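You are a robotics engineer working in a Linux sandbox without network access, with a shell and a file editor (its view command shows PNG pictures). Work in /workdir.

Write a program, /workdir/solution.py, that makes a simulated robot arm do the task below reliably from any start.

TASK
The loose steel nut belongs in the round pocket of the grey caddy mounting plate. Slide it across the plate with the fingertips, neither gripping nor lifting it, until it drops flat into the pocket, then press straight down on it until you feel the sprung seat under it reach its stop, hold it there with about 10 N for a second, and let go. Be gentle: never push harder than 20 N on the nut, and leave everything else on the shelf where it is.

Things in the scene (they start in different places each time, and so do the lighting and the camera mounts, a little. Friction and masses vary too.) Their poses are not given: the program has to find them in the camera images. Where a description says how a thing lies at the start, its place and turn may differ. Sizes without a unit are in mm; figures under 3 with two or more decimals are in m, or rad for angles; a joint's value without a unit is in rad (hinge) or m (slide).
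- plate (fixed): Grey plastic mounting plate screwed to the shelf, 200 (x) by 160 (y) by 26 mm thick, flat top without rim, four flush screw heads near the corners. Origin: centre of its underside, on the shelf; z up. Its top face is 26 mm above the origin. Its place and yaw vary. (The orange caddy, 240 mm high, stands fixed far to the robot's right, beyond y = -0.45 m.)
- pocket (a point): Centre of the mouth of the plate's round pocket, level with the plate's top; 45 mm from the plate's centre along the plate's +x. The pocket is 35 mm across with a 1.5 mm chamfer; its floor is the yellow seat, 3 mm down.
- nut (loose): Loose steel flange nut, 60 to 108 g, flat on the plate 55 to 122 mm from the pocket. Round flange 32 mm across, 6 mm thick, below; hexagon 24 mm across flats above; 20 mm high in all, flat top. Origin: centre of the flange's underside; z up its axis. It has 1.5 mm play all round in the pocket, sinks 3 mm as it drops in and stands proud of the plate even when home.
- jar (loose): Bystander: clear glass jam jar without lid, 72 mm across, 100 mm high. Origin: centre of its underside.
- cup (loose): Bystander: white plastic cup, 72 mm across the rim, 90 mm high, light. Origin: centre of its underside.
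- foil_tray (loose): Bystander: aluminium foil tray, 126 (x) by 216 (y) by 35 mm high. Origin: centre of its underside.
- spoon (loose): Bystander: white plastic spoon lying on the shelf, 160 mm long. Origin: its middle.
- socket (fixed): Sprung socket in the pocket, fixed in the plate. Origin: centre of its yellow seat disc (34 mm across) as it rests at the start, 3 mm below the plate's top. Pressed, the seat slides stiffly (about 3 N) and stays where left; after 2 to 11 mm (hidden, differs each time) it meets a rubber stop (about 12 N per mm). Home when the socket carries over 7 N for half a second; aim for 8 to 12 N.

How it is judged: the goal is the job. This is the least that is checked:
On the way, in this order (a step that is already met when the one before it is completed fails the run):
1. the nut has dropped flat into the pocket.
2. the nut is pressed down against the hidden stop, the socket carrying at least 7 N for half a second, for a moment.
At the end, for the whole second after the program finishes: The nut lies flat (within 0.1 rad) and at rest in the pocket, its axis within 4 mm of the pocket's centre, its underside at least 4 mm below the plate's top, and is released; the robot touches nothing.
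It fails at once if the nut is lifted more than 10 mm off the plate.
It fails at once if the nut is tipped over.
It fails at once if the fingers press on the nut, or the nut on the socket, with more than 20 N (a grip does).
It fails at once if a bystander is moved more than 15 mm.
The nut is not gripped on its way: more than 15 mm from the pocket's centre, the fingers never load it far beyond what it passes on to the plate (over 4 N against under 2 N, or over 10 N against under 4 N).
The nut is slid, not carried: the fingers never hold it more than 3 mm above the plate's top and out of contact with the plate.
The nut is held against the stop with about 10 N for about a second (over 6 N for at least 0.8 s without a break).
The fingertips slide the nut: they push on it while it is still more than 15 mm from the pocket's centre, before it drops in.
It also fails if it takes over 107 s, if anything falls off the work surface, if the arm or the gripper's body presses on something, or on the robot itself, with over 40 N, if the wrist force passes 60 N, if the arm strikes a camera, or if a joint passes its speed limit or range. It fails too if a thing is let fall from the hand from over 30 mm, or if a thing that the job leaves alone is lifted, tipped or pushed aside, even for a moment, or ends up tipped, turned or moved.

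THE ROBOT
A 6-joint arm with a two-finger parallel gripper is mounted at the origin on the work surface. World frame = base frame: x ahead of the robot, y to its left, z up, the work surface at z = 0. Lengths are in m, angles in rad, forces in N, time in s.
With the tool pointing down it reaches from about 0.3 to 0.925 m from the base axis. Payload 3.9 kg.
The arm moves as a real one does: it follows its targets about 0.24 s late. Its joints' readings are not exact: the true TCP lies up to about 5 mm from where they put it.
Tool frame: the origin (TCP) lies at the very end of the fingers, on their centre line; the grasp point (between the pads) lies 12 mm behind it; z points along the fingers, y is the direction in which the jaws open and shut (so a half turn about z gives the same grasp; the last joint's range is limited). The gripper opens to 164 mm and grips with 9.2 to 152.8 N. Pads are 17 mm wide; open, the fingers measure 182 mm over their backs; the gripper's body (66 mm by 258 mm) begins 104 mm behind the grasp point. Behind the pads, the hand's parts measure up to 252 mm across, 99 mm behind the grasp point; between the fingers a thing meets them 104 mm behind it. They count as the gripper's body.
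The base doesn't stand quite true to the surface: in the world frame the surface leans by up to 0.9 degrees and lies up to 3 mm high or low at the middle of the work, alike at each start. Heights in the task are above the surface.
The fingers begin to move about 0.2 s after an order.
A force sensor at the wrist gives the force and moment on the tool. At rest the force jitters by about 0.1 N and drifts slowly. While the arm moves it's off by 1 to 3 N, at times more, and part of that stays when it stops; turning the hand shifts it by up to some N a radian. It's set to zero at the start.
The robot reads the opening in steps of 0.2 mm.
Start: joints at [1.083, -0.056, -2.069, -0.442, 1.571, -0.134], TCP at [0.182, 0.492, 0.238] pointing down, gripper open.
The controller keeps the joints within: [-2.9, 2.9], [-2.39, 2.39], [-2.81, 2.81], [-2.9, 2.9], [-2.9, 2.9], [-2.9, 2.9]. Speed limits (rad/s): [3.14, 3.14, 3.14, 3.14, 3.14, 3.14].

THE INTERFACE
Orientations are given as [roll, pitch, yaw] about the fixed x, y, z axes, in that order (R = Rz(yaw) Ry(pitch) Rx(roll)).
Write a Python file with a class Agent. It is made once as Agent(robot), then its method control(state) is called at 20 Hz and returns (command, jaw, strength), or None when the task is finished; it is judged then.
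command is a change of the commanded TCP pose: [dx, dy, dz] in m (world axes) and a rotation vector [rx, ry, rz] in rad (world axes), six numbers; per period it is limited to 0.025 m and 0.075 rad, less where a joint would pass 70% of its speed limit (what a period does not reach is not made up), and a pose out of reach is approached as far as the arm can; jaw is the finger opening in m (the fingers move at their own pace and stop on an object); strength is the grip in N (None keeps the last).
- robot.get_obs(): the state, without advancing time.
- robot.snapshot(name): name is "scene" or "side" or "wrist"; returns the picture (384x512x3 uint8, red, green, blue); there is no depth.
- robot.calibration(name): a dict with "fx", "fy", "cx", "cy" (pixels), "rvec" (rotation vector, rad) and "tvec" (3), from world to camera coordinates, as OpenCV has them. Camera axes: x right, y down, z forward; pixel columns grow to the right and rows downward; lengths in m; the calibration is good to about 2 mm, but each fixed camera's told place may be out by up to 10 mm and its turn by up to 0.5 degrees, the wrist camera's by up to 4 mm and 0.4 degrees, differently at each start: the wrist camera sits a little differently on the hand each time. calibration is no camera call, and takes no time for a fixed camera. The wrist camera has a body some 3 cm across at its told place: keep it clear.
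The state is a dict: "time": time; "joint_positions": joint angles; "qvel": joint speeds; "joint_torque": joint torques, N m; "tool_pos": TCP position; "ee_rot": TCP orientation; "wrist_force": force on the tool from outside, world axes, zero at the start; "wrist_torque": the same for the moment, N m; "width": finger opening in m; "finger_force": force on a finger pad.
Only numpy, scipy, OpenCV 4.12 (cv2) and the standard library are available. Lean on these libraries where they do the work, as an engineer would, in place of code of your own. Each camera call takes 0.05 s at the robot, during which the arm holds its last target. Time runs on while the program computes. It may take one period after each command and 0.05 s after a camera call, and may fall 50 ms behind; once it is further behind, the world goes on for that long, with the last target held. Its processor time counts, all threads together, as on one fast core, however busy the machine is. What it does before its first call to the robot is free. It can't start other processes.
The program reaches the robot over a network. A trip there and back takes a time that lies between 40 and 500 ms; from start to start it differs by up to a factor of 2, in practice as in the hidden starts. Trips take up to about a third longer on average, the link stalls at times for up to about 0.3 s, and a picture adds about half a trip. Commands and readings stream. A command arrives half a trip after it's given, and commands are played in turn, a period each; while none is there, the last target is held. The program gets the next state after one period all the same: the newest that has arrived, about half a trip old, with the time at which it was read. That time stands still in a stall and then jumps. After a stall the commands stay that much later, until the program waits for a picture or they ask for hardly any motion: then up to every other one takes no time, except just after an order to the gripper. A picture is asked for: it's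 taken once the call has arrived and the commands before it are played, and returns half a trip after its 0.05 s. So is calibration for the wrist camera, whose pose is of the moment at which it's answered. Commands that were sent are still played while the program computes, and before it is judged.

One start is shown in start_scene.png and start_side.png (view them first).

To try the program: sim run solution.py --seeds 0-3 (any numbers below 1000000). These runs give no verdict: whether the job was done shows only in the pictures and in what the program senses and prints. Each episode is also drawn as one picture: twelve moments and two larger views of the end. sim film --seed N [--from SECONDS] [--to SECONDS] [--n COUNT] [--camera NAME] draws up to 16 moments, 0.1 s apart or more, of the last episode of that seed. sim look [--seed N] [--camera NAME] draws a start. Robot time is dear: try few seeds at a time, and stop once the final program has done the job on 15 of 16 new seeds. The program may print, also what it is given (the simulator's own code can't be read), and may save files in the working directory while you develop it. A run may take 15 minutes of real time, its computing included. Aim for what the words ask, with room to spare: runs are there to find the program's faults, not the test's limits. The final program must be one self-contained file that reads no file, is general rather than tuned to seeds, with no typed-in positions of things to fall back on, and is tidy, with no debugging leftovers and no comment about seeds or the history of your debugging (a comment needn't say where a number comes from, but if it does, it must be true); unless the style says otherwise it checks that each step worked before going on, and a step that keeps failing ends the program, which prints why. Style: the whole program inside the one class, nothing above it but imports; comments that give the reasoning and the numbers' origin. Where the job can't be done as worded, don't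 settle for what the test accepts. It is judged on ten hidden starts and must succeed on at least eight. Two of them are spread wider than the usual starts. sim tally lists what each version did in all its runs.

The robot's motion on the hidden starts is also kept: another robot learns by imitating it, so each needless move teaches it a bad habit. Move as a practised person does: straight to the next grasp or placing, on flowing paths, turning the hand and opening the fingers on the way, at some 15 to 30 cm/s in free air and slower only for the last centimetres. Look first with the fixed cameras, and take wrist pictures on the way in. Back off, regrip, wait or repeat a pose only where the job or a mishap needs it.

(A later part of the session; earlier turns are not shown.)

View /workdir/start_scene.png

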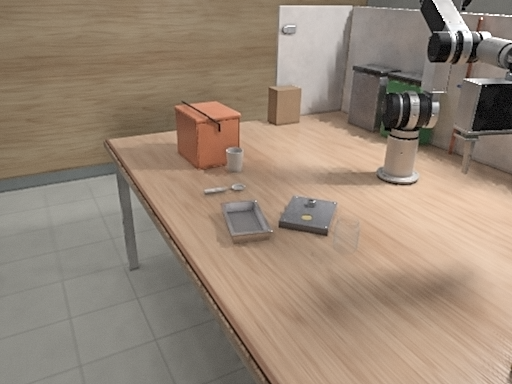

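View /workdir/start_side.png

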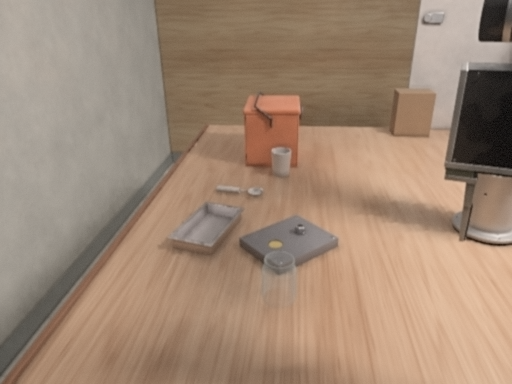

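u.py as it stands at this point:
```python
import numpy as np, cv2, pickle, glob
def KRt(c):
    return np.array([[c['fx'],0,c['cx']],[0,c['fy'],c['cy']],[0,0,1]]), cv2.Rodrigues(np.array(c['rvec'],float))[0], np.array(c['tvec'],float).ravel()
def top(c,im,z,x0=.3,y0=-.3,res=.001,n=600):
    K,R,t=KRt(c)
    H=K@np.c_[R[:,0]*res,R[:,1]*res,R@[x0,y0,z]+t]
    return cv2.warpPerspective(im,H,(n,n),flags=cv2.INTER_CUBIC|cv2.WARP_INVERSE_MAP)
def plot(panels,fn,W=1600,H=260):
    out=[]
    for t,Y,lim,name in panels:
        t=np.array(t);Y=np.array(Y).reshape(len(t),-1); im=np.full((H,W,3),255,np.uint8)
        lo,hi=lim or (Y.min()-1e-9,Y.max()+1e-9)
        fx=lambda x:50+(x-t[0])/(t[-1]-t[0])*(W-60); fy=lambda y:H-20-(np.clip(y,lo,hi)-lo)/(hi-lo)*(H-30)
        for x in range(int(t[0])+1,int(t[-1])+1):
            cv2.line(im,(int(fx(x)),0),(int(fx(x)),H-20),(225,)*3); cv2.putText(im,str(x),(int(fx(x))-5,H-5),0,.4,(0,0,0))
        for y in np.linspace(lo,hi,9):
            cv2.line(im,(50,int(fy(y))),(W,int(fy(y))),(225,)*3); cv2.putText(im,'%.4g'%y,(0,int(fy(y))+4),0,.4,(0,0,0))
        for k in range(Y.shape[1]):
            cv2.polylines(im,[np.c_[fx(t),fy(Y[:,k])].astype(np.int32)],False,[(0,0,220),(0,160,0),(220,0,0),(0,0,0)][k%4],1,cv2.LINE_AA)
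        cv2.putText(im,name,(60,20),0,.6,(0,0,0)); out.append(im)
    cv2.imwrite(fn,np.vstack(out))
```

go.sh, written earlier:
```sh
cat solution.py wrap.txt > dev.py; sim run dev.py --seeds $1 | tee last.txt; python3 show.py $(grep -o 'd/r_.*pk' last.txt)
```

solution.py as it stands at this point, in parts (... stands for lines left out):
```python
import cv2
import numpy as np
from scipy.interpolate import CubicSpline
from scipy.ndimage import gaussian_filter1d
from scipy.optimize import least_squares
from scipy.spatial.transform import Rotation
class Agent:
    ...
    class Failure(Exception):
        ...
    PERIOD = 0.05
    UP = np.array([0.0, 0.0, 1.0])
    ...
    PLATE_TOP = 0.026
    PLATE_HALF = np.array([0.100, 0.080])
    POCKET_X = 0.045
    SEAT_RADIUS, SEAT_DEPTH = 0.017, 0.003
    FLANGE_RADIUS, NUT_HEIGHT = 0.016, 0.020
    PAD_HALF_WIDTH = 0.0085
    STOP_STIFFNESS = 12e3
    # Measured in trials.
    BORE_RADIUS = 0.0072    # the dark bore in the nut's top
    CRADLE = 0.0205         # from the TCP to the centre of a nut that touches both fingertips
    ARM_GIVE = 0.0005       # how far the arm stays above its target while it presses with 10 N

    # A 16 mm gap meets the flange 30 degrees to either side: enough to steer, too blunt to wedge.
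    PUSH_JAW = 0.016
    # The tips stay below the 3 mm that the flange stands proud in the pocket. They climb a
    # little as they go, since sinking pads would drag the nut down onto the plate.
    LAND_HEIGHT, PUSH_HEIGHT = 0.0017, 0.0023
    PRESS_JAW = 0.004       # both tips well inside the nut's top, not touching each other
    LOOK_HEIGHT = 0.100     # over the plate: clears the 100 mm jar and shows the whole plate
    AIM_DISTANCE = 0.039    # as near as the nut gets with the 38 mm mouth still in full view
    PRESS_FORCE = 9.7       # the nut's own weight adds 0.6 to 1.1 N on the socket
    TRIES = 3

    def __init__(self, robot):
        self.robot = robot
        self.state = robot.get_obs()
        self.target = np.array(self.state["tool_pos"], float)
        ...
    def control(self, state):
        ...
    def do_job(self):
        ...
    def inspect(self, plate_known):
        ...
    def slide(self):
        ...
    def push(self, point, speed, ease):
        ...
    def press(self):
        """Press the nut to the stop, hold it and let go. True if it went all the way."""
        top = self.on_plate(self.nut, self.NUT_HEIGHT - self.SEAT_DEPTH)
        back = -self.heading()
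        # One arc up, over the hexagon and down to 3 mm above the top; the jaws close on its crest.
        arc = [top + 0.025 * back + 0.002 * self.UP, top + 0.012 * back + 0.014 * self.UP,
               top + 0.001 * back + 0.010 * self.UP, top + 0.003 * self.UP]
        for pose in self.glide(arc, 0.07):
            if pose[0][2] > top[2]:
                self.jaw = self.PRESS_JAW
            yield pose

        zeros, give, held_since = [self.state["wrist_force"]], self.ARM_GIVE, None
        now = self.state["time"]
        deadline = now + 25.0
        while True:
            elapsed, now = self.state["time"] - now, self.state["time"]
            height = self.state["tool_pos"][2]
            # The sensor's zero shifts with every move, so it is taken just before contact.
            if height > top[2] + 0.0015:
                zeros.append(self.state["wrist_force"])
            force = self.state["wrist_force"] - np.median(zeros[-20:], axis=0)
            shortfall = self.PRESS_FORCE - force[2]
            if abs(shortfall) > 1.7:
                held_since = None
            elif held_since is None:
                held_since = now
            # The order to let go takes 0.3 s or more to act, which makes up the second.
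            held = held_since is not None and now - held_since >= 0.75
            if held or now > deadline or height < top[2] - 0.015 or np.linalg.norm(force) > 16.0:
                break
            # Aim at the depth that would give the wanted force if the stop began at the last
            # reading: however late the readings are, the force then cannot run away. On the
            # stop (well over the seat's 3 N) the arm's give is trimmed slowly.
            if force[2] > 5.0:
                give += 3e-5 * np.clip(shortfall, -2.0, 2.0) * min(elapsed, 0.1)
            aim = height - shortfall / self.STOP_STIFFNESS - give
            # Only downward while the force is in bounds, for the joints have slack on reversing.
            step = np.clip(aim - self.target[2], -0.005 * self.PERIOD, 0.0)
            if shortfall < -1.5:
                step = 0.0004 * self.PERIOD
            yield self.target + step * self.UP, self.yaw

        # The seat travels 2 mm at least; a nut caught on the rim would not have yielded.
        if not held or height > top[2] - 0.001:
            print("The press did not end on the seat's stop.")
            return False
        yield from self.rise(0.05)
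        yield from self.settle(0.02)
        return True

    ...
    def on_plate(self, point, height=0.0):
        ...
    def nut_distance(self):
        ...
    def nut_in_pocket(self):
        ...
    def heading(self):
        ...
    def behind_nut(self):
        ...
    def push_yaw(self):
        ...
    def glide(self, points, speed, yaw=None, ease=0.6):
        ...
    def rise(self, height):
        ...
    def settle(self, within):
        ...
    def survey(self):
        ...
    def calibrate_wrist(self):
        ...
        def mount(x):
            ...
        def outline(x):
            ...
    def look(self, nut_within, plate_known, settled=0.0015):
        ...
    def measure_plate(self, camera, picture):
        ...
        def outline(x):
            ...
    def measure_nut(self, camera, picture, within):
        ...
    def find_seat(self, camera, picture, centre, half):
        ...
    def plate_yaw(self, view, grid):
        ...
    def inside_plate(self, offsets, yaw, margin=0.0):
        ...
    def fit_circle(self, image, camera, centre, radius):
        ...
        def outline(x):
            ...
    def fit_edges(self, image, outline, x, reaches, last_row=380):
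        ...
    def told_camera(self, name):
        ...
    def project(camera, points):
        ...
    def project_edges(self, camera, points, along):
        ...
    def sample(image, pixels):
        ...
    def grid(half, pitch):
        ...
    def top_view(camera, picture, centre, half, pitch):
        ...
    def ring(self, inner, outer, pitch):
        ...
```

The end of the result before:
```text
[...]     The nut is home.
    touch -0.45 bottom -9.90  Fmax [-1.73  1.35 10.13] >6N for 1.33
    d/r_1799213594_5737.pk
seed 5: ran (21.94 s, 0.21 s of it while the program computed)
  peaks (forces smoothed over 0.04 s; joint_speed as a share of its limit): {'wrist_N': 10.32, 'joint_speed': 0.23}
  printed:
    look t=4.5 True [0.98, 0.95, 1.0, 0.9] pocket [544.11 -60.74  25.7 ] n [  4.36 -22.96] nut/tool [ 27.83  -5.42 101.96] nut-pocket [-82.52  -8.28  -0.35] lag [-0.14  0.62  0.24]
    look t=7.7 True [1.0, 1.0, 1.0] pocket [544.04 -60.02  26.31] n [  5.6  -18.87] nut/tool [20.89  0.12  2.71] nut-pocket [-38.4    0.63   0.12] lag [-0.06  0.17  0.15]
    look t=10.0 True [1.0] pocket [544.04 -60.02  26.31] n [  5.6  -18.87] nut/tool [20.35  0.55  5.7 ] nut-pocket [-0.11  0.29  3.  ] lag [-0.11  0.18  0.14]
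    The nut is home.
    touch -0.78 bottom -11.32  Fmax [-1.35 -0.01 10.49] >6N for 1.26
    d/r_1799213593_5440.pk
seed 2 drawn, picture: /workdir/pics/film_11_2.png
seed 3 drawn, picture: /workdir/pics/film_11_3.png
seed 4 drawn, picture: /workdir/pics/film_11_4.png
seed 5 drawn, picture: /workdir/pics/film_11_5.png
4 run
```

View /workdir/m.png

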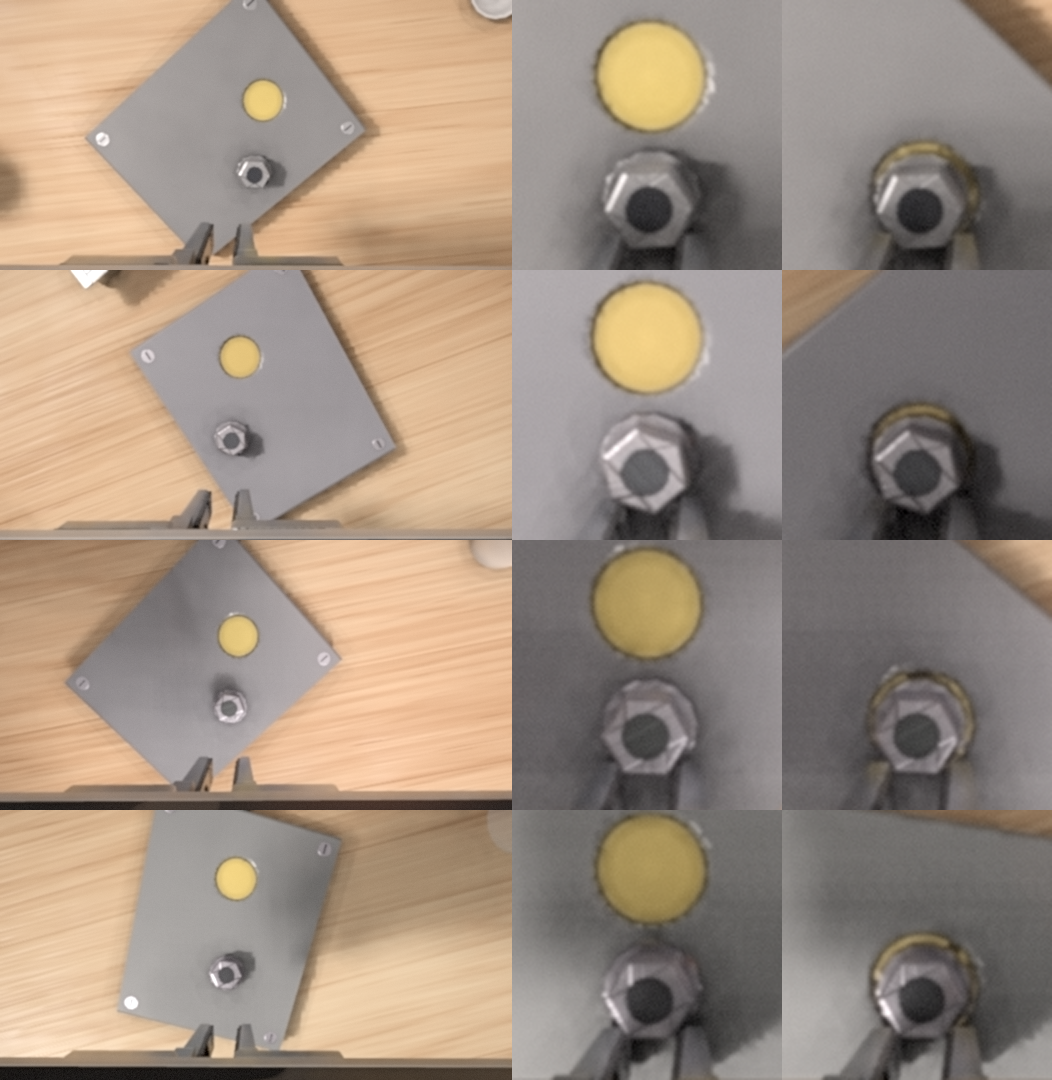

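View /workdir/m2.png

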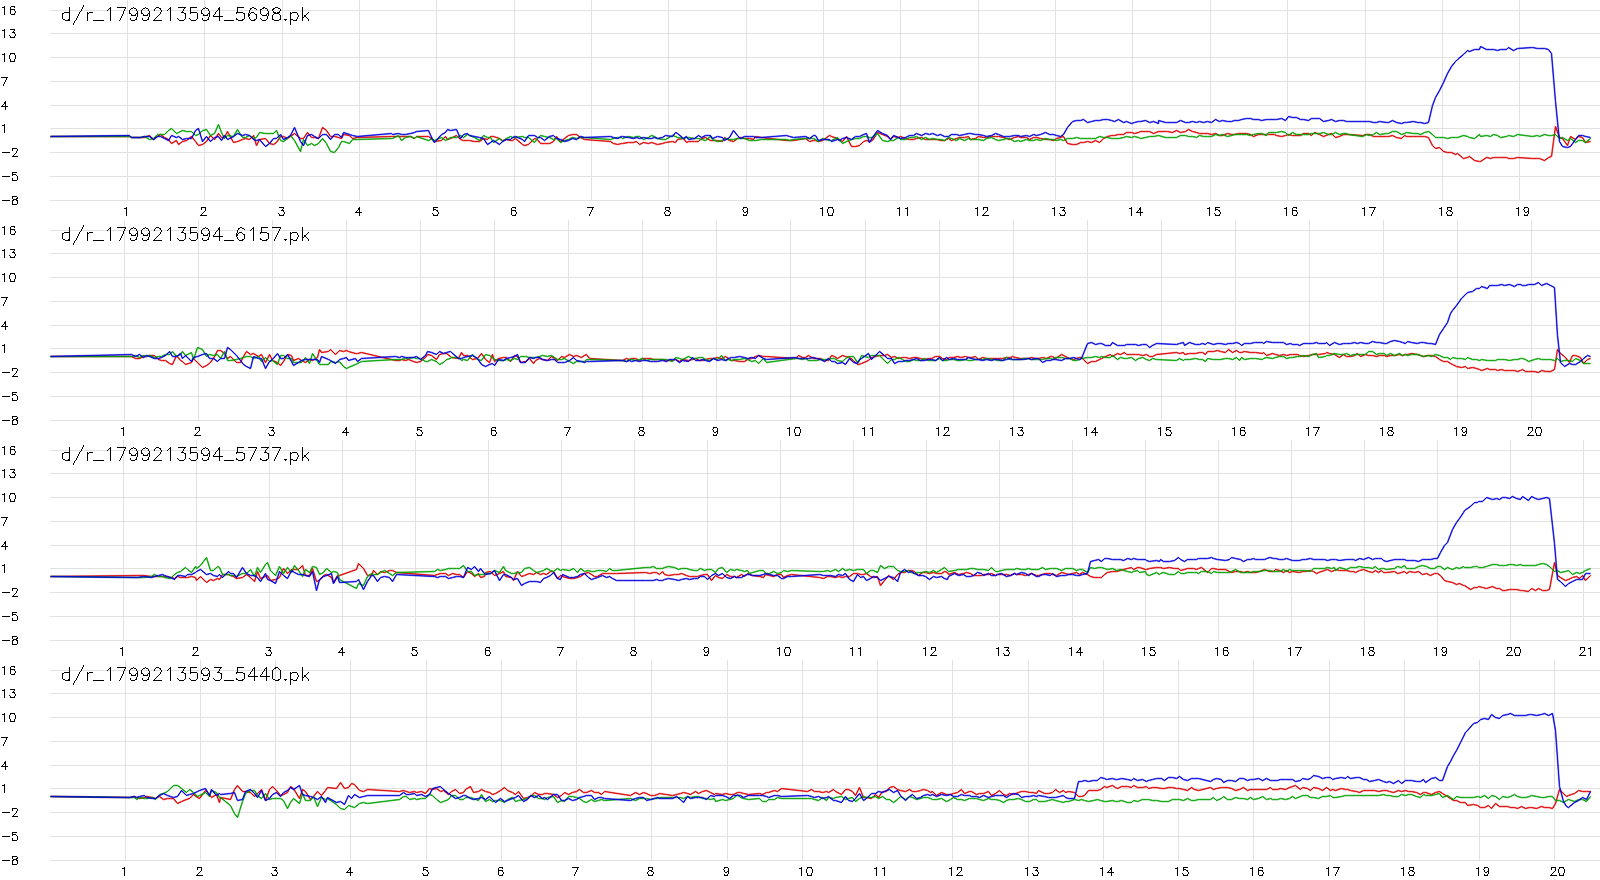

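```bash
cd /workdir; python3 - <<'E'
s=open('solution.py').read()
def rep(a,b):
    global s
    assert s.count(a)==1,a
    s=s.replace(a,b)
rep("ARM_GIVE = 0.0005       # how far the arm stays above its target while it presses with 10 N","ARM_GIVE = 0.00045      # how far the arm stays above its target while it presses with 10 N")
rep("PRESS_FORCE = 9.7","PRESS_FORCE = 9.5")
rep("abs(shortfall) > 1.7","not 8.2 < force[2] < 11.5")
rep("give += 3e-5","give += 5e-5")
rep("CRADLE = 0.0205 ","CRADLE = 0.0209 ")
open('solution.py','w').write(s)
from u import *
import re
P=[]
for f in re.findall('d/r_.*pk',open('last.txt').read())[2:]:
    L=pickle.load(open(f,'rb'))['log']; t=np.array([l[0]['time'] for l in L]); X=np.array([l[0]['tool_pos'] for l in L]); t,k=np.unique(t,return_index=True); X=X[k]
    P+=[(t[2:],np.linalg.norm(X[2:]-X[:-2],axis=1)/(t[2:]-t[:-2]),(0,.32),'speed'),(t,X,None,'xyz')]
plot(P,'m2.png')
E
```

View /workdir/pics/film_11_5.png

View /workdir/m2.png

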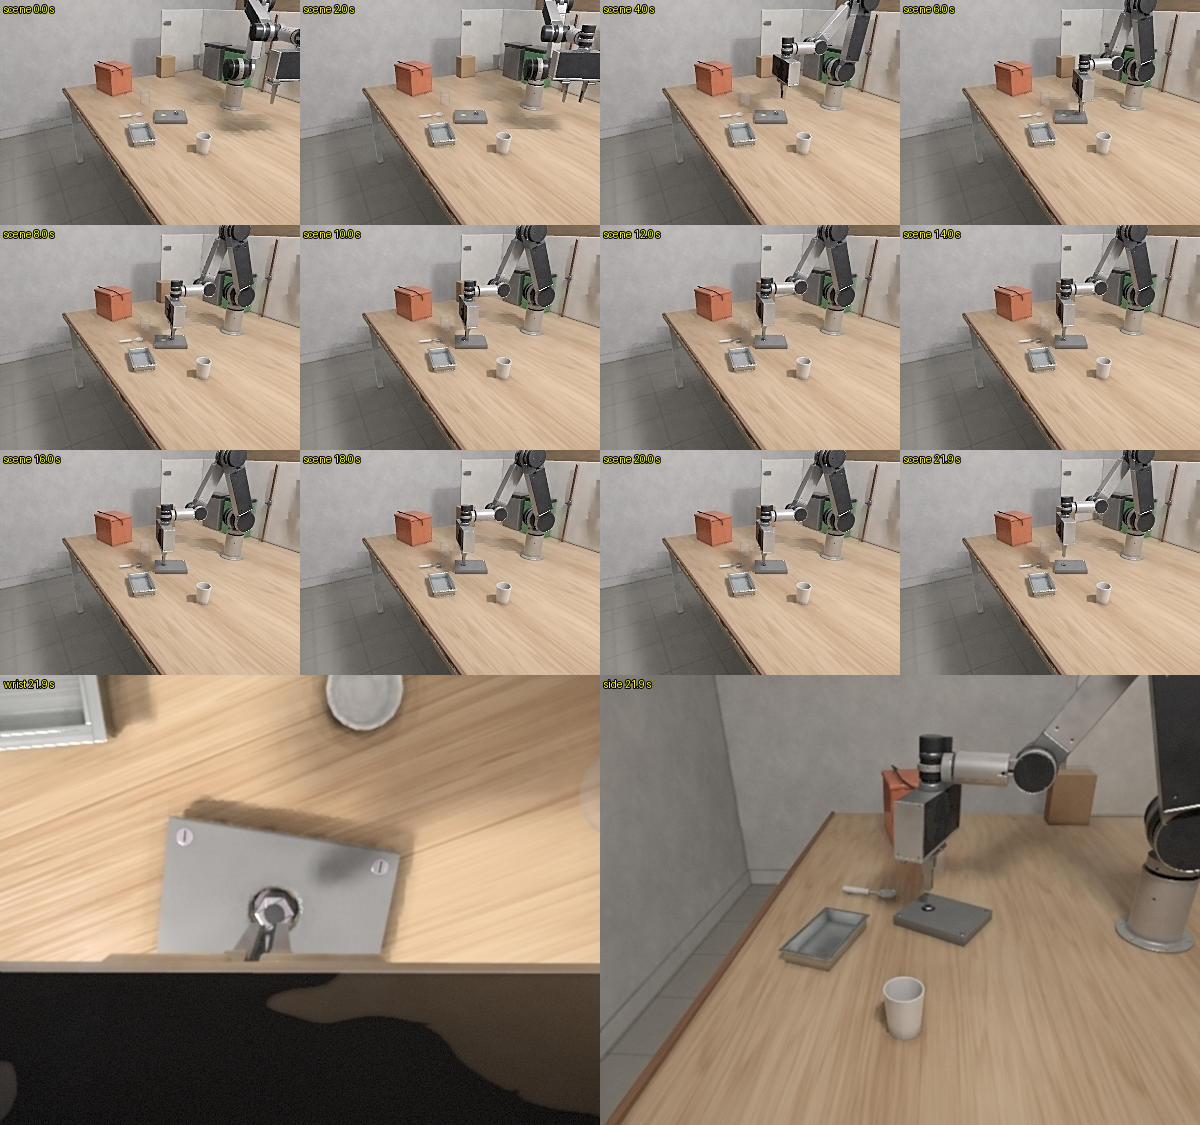

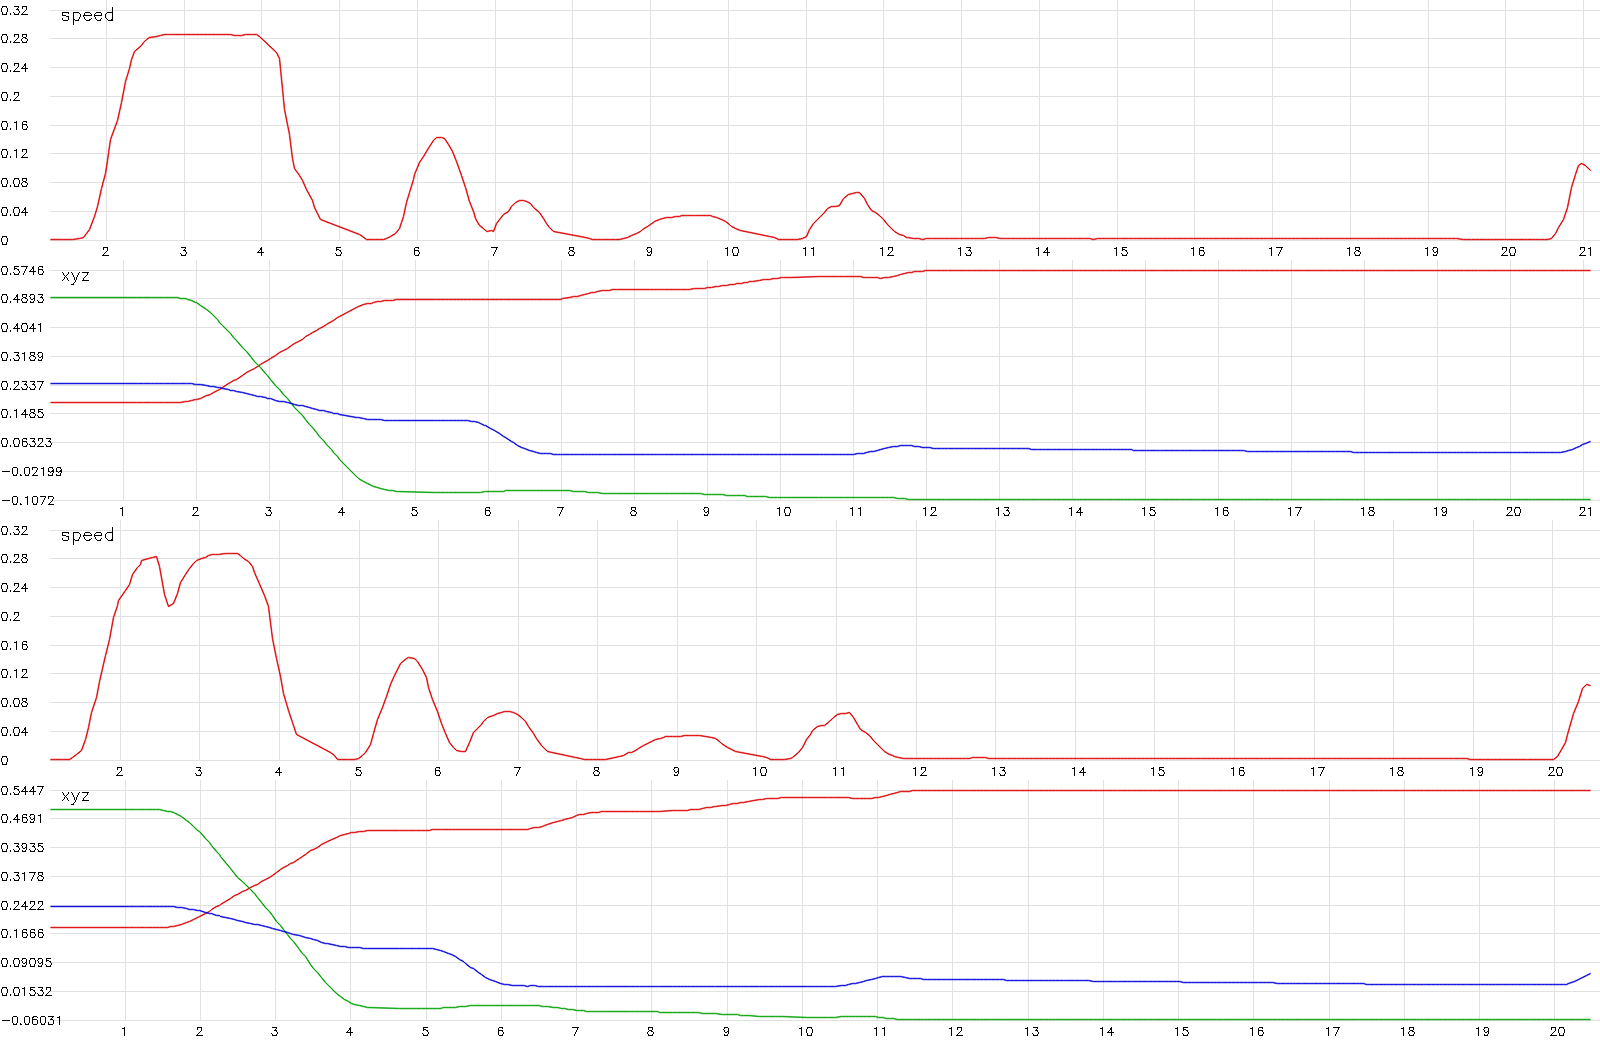

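```bash
cd /workdir; sed -i 's/top + 0.010 \* self.UP, top + 0.003/XX/; s/0.010 \* self.UP, top + 0.003 \* self.UP/0.009 * self.UP, top + 0.002 * self.UP/; s/down to 3 mm above the top/down to 2 mm above the top/; s/height > top\[2\] + 0.0015/height > top[2] + 0.001/; s/zeros\[-20:\]/zeros[-12:]/' solution.py; bash go.sh 9,10,12,15,16,19
```

View /workdir/m.png

View /workdir/m2.png

```text
seed 9: ran (17.54 s, 0.21 s of it while the program computed)
  peaks (forces smoothed over 0.04 s; joint_speed as a share of its limit): {'wrist_N': 11.44, 'joint_speed': 0.25}
  printed:
    look t=4.4 True [1.0, 1.0, 1.0, 1.0] pocket [499.97 -75.08  27.6 ] n [ 12.25 -15.61] nut/tool [  2.03  16.67 101.97] nut-pocket [-73.33  -3.99   1.56] lag [-0.17  0.74  0.26]
    look t=7.4 True [1.0, 1.0, 1.0] pocket [499.72 -74.65  26.96] n [ 16.95 -22.  ] nut/tool [20.45  0.16  2.41] nut-pocket [-39.68   0.59  -0.6 ] lag [-0.14 -0.05  0.13]
    look t=9.6 True [1.0] pocket [499.72 -74.65  26.96] n [ 16.95 -22.  ] nut/tool [20.35  0.48  5.39] nut-pocket [0.43 0.23 3.  ] lag [-0.1   0.02  0.12]
    The nut is home.
    touch -1.40 bottom -4.08  Fmax [-2.21  0.2  11.18] >6N for 1.21
    d/r_1799213652_4997.pk
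seed 10: ran (18.84 s, 0.22 s of it while the program computed)
  peaks (forces smoothed over 0.04 s; joint_speed as a share of its limit): {'wrist_N': 10.05, 'joint_speed': 0.19}
  printed:
    look t=4.2 True [1.0, 1.0, 1.0, 0.94] pocket [622.47  -3.4   25.83] n [  0.27 -15.61] nut/tool [ 38.79  15.36 102.  ] nut-pocket [-115.21   -5.32   -0.23] lag [-0.25  0.52  0.28]
    look t=7.9 True [1.0, 1.0, 0.92] pocket [622.57  -2.58  26.03] n [ 8.09 -8.53] nut/tool [20.97  0.14  2.73] nut-pocket [-38.62   0.61  -0.28] lag [-0.05  0.28  0.17]
    look t=10.2 True [0.88] pocket [622.57  -2.58  26.03] n [ 8.09 -8.53] nut/tool [20.51  0.32  5.73] nut-pocket [-0.07  0.03  3.  ] lag [-0.02  0.26  0.18]
    The nut is home.
    touch -0.31 bottom -3.68  Fmax [-1.92  0.11  9.74] >6N for 1.47
    d/r_1799213653_6225.pk
seed 12: ran (20.74 s, 0.2 s of it while the program computed)
  peaks (forces smoothed over 0.04 s; joint_speed as a share of its limit): {'wrist_N': 10.99, 'joint_speed': 0.24}
  printed:
    look t=4.0 True [1.0, 1.0, 1.0, 1.0] pocket [466.53  60.65  28.62] n [ 5.55 -6.01] nut/tool [ 33.78   4.76 102.12] nut-pocket [-65.55   1.4    2.58] lag [-0.13  0.68  0.4 ]
    look t=6.8 True [1.0, 1.0, 1.0] pocket [466.64  61.26  28.41] n [10.32 -5.07] nut/tool [20.9   0.08  2.64] nut-pocket [-38.83   0.46  -0.56] lag [-0.04  0.21  0.16]
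    look t=9.1 True [1.0] pocket [466.64  61.26  28.41] n [10.32 -5.07] nut/tool [20.51 -0.07  5.7 ] nut-pocket [ 0.07 -0.27  3.  ] lag [-0.02  0.19  0.17]
    The nut is home.
    touch -1.34 bottom -11.28  Fmax [-2.43  0.15 10.96] >6N for 1.28
    d/r_1799213654_4666.pk
seed 15: ran (20.65 s, 0.22 s of it while the program computed)
  peaks (forces smoothed over 0.04 s; joint_speed as a share of its limit): {'wrist_N': 11.79, 'joint_speed': 0.23}
  printed:
    look t=4.8 True [1.0, 0.98, 1.0, 1.0] pocket [ 492.92 -102.21   26.01] n [ 2.03 -9.79] nut/tool [ 51.49  -6.92 101.96] nut-pocket [-61.88  -6.87  -0.01] lag [-0.19  0.58  0.25]
    look t=7.8 True [1.0, 1.0, 0.92] pocket [ 492.87 -102.3    26.  ] n [  5.88 -11.  ] nut/tool [20.88 -0.05  2.67] nut-pocket [-39.41  -0.11  -0.37] lag [0.13 0.26 0.17]
    look t=10.3 True [0.94] pocket [ 492.87 -102.3    26.  ] n [  5.88 -11.  ] nut/tool [20.06 -0.01  5.65] nut-pocket [-0.53  0.03  3.  ] lag [0.11 0.29 0.17]
    The nut is home.
    touch -0.62 bottom -8.48  Fmax [-2.43  0.21 11.94] >6N for 1.22
    d/r_1799213654_4928.pk
seed 16: ran (20.08 s, 0.15 s of it while the program computed)
  peaks (forces smoothed over 0.04 s; joint_speed as a share of its limit): {'wrist_N': 8.78, 'joint_speed': 0.18}
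  printed:
    look t=4.5 True [1.0, 0.99, 1.0, 1.0] pocket [676.44  79.3   28.11] n [12.46  3.53] nut/tool [ 26.93  17.9  101.92] nut-pocket [-102.59   -4.06    2.06] lag [-0.12  0.35  0.2 ]
    look t=8.2 True [1.0, 1.0, 1.0] pocket [676.81  79.84  27.63] n [ 7.41 -8.67] nut/tool [20.86 -0.06  2.66] nut-pocket [-39.16   0.42  -0.84] lag [0.01 0.2  0.17]
    look t=10.8 True [0.96] pocket [676.81  79.84  27.63] n [ 7.41 -8.67] nut/tool [20.26 -0.22  5.71] nut-pocket [-0.06 -0.3   3.  ] lag [0.03 0.15 0.17]
    The nut is home.
    touch -1.33 bottom -4.57  Fmax [-2.45  0.19  8.8 ] >6N for 1.50
    d/r_1799213663_6768.pk
seed 19: ran (19.79 s, 0.15 s of it while the program computed)
  peaks (forces smoothed over 0.04 s; joint_speed as a share of its limit): {'wrist_N': 9.6, 'joint_speed': 0.19}
  printed:
    look t=4.5 True [1.0, 0.97, 1.0, 1.0] pocket [637.3    7.65  27.49] n [-3.75  0.99] nut/tool [ 30.8    9.49 101.98] nut-pocket [-67.29  -6.93   1.46] lag [-0.23  0.63  0.26]
    look t=7.4 True [1.0, 1.0, 0.98] pocket [636.83   8.61  26.85] n [ 1.97 -2.18] nut/tool [20.9  -0.01  2.38] nut-pocket [-38.33   0.49  -0.51] lag [-0.09  0.22  0.15]
    look t=9.7 True [0.98] pocket [636.83   8.61  26.85] n [ 1.97 -2.18] nut/tool [20.13 -0.03  5.51] nut-pocket [-0.34 -0.16  3.  ] lag [-0.1   0.2   0.14]
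    The nut is home.
    touch -1.10 bottom -7.17  Fmax [-2.24  0.17  9.56] >6N for 1.37
    d/r_1799213663_6368.pk
seed 9 drawn, picture: /workdir/pics/film_17_9.png
seed 10 drawn, picture: /workdir/pics/film_17_10.png
seed 12 drawn, picture: /workdir/pics/film_17_12.png
seed 15 drawn, picture: /workdir/pics/film_17_15.png
seed 16 drawn, picture: /workdir/pics/film_17_16.png
seed 19 drawn, picture: /workdir/pics/film_17_19.png
6 run
```

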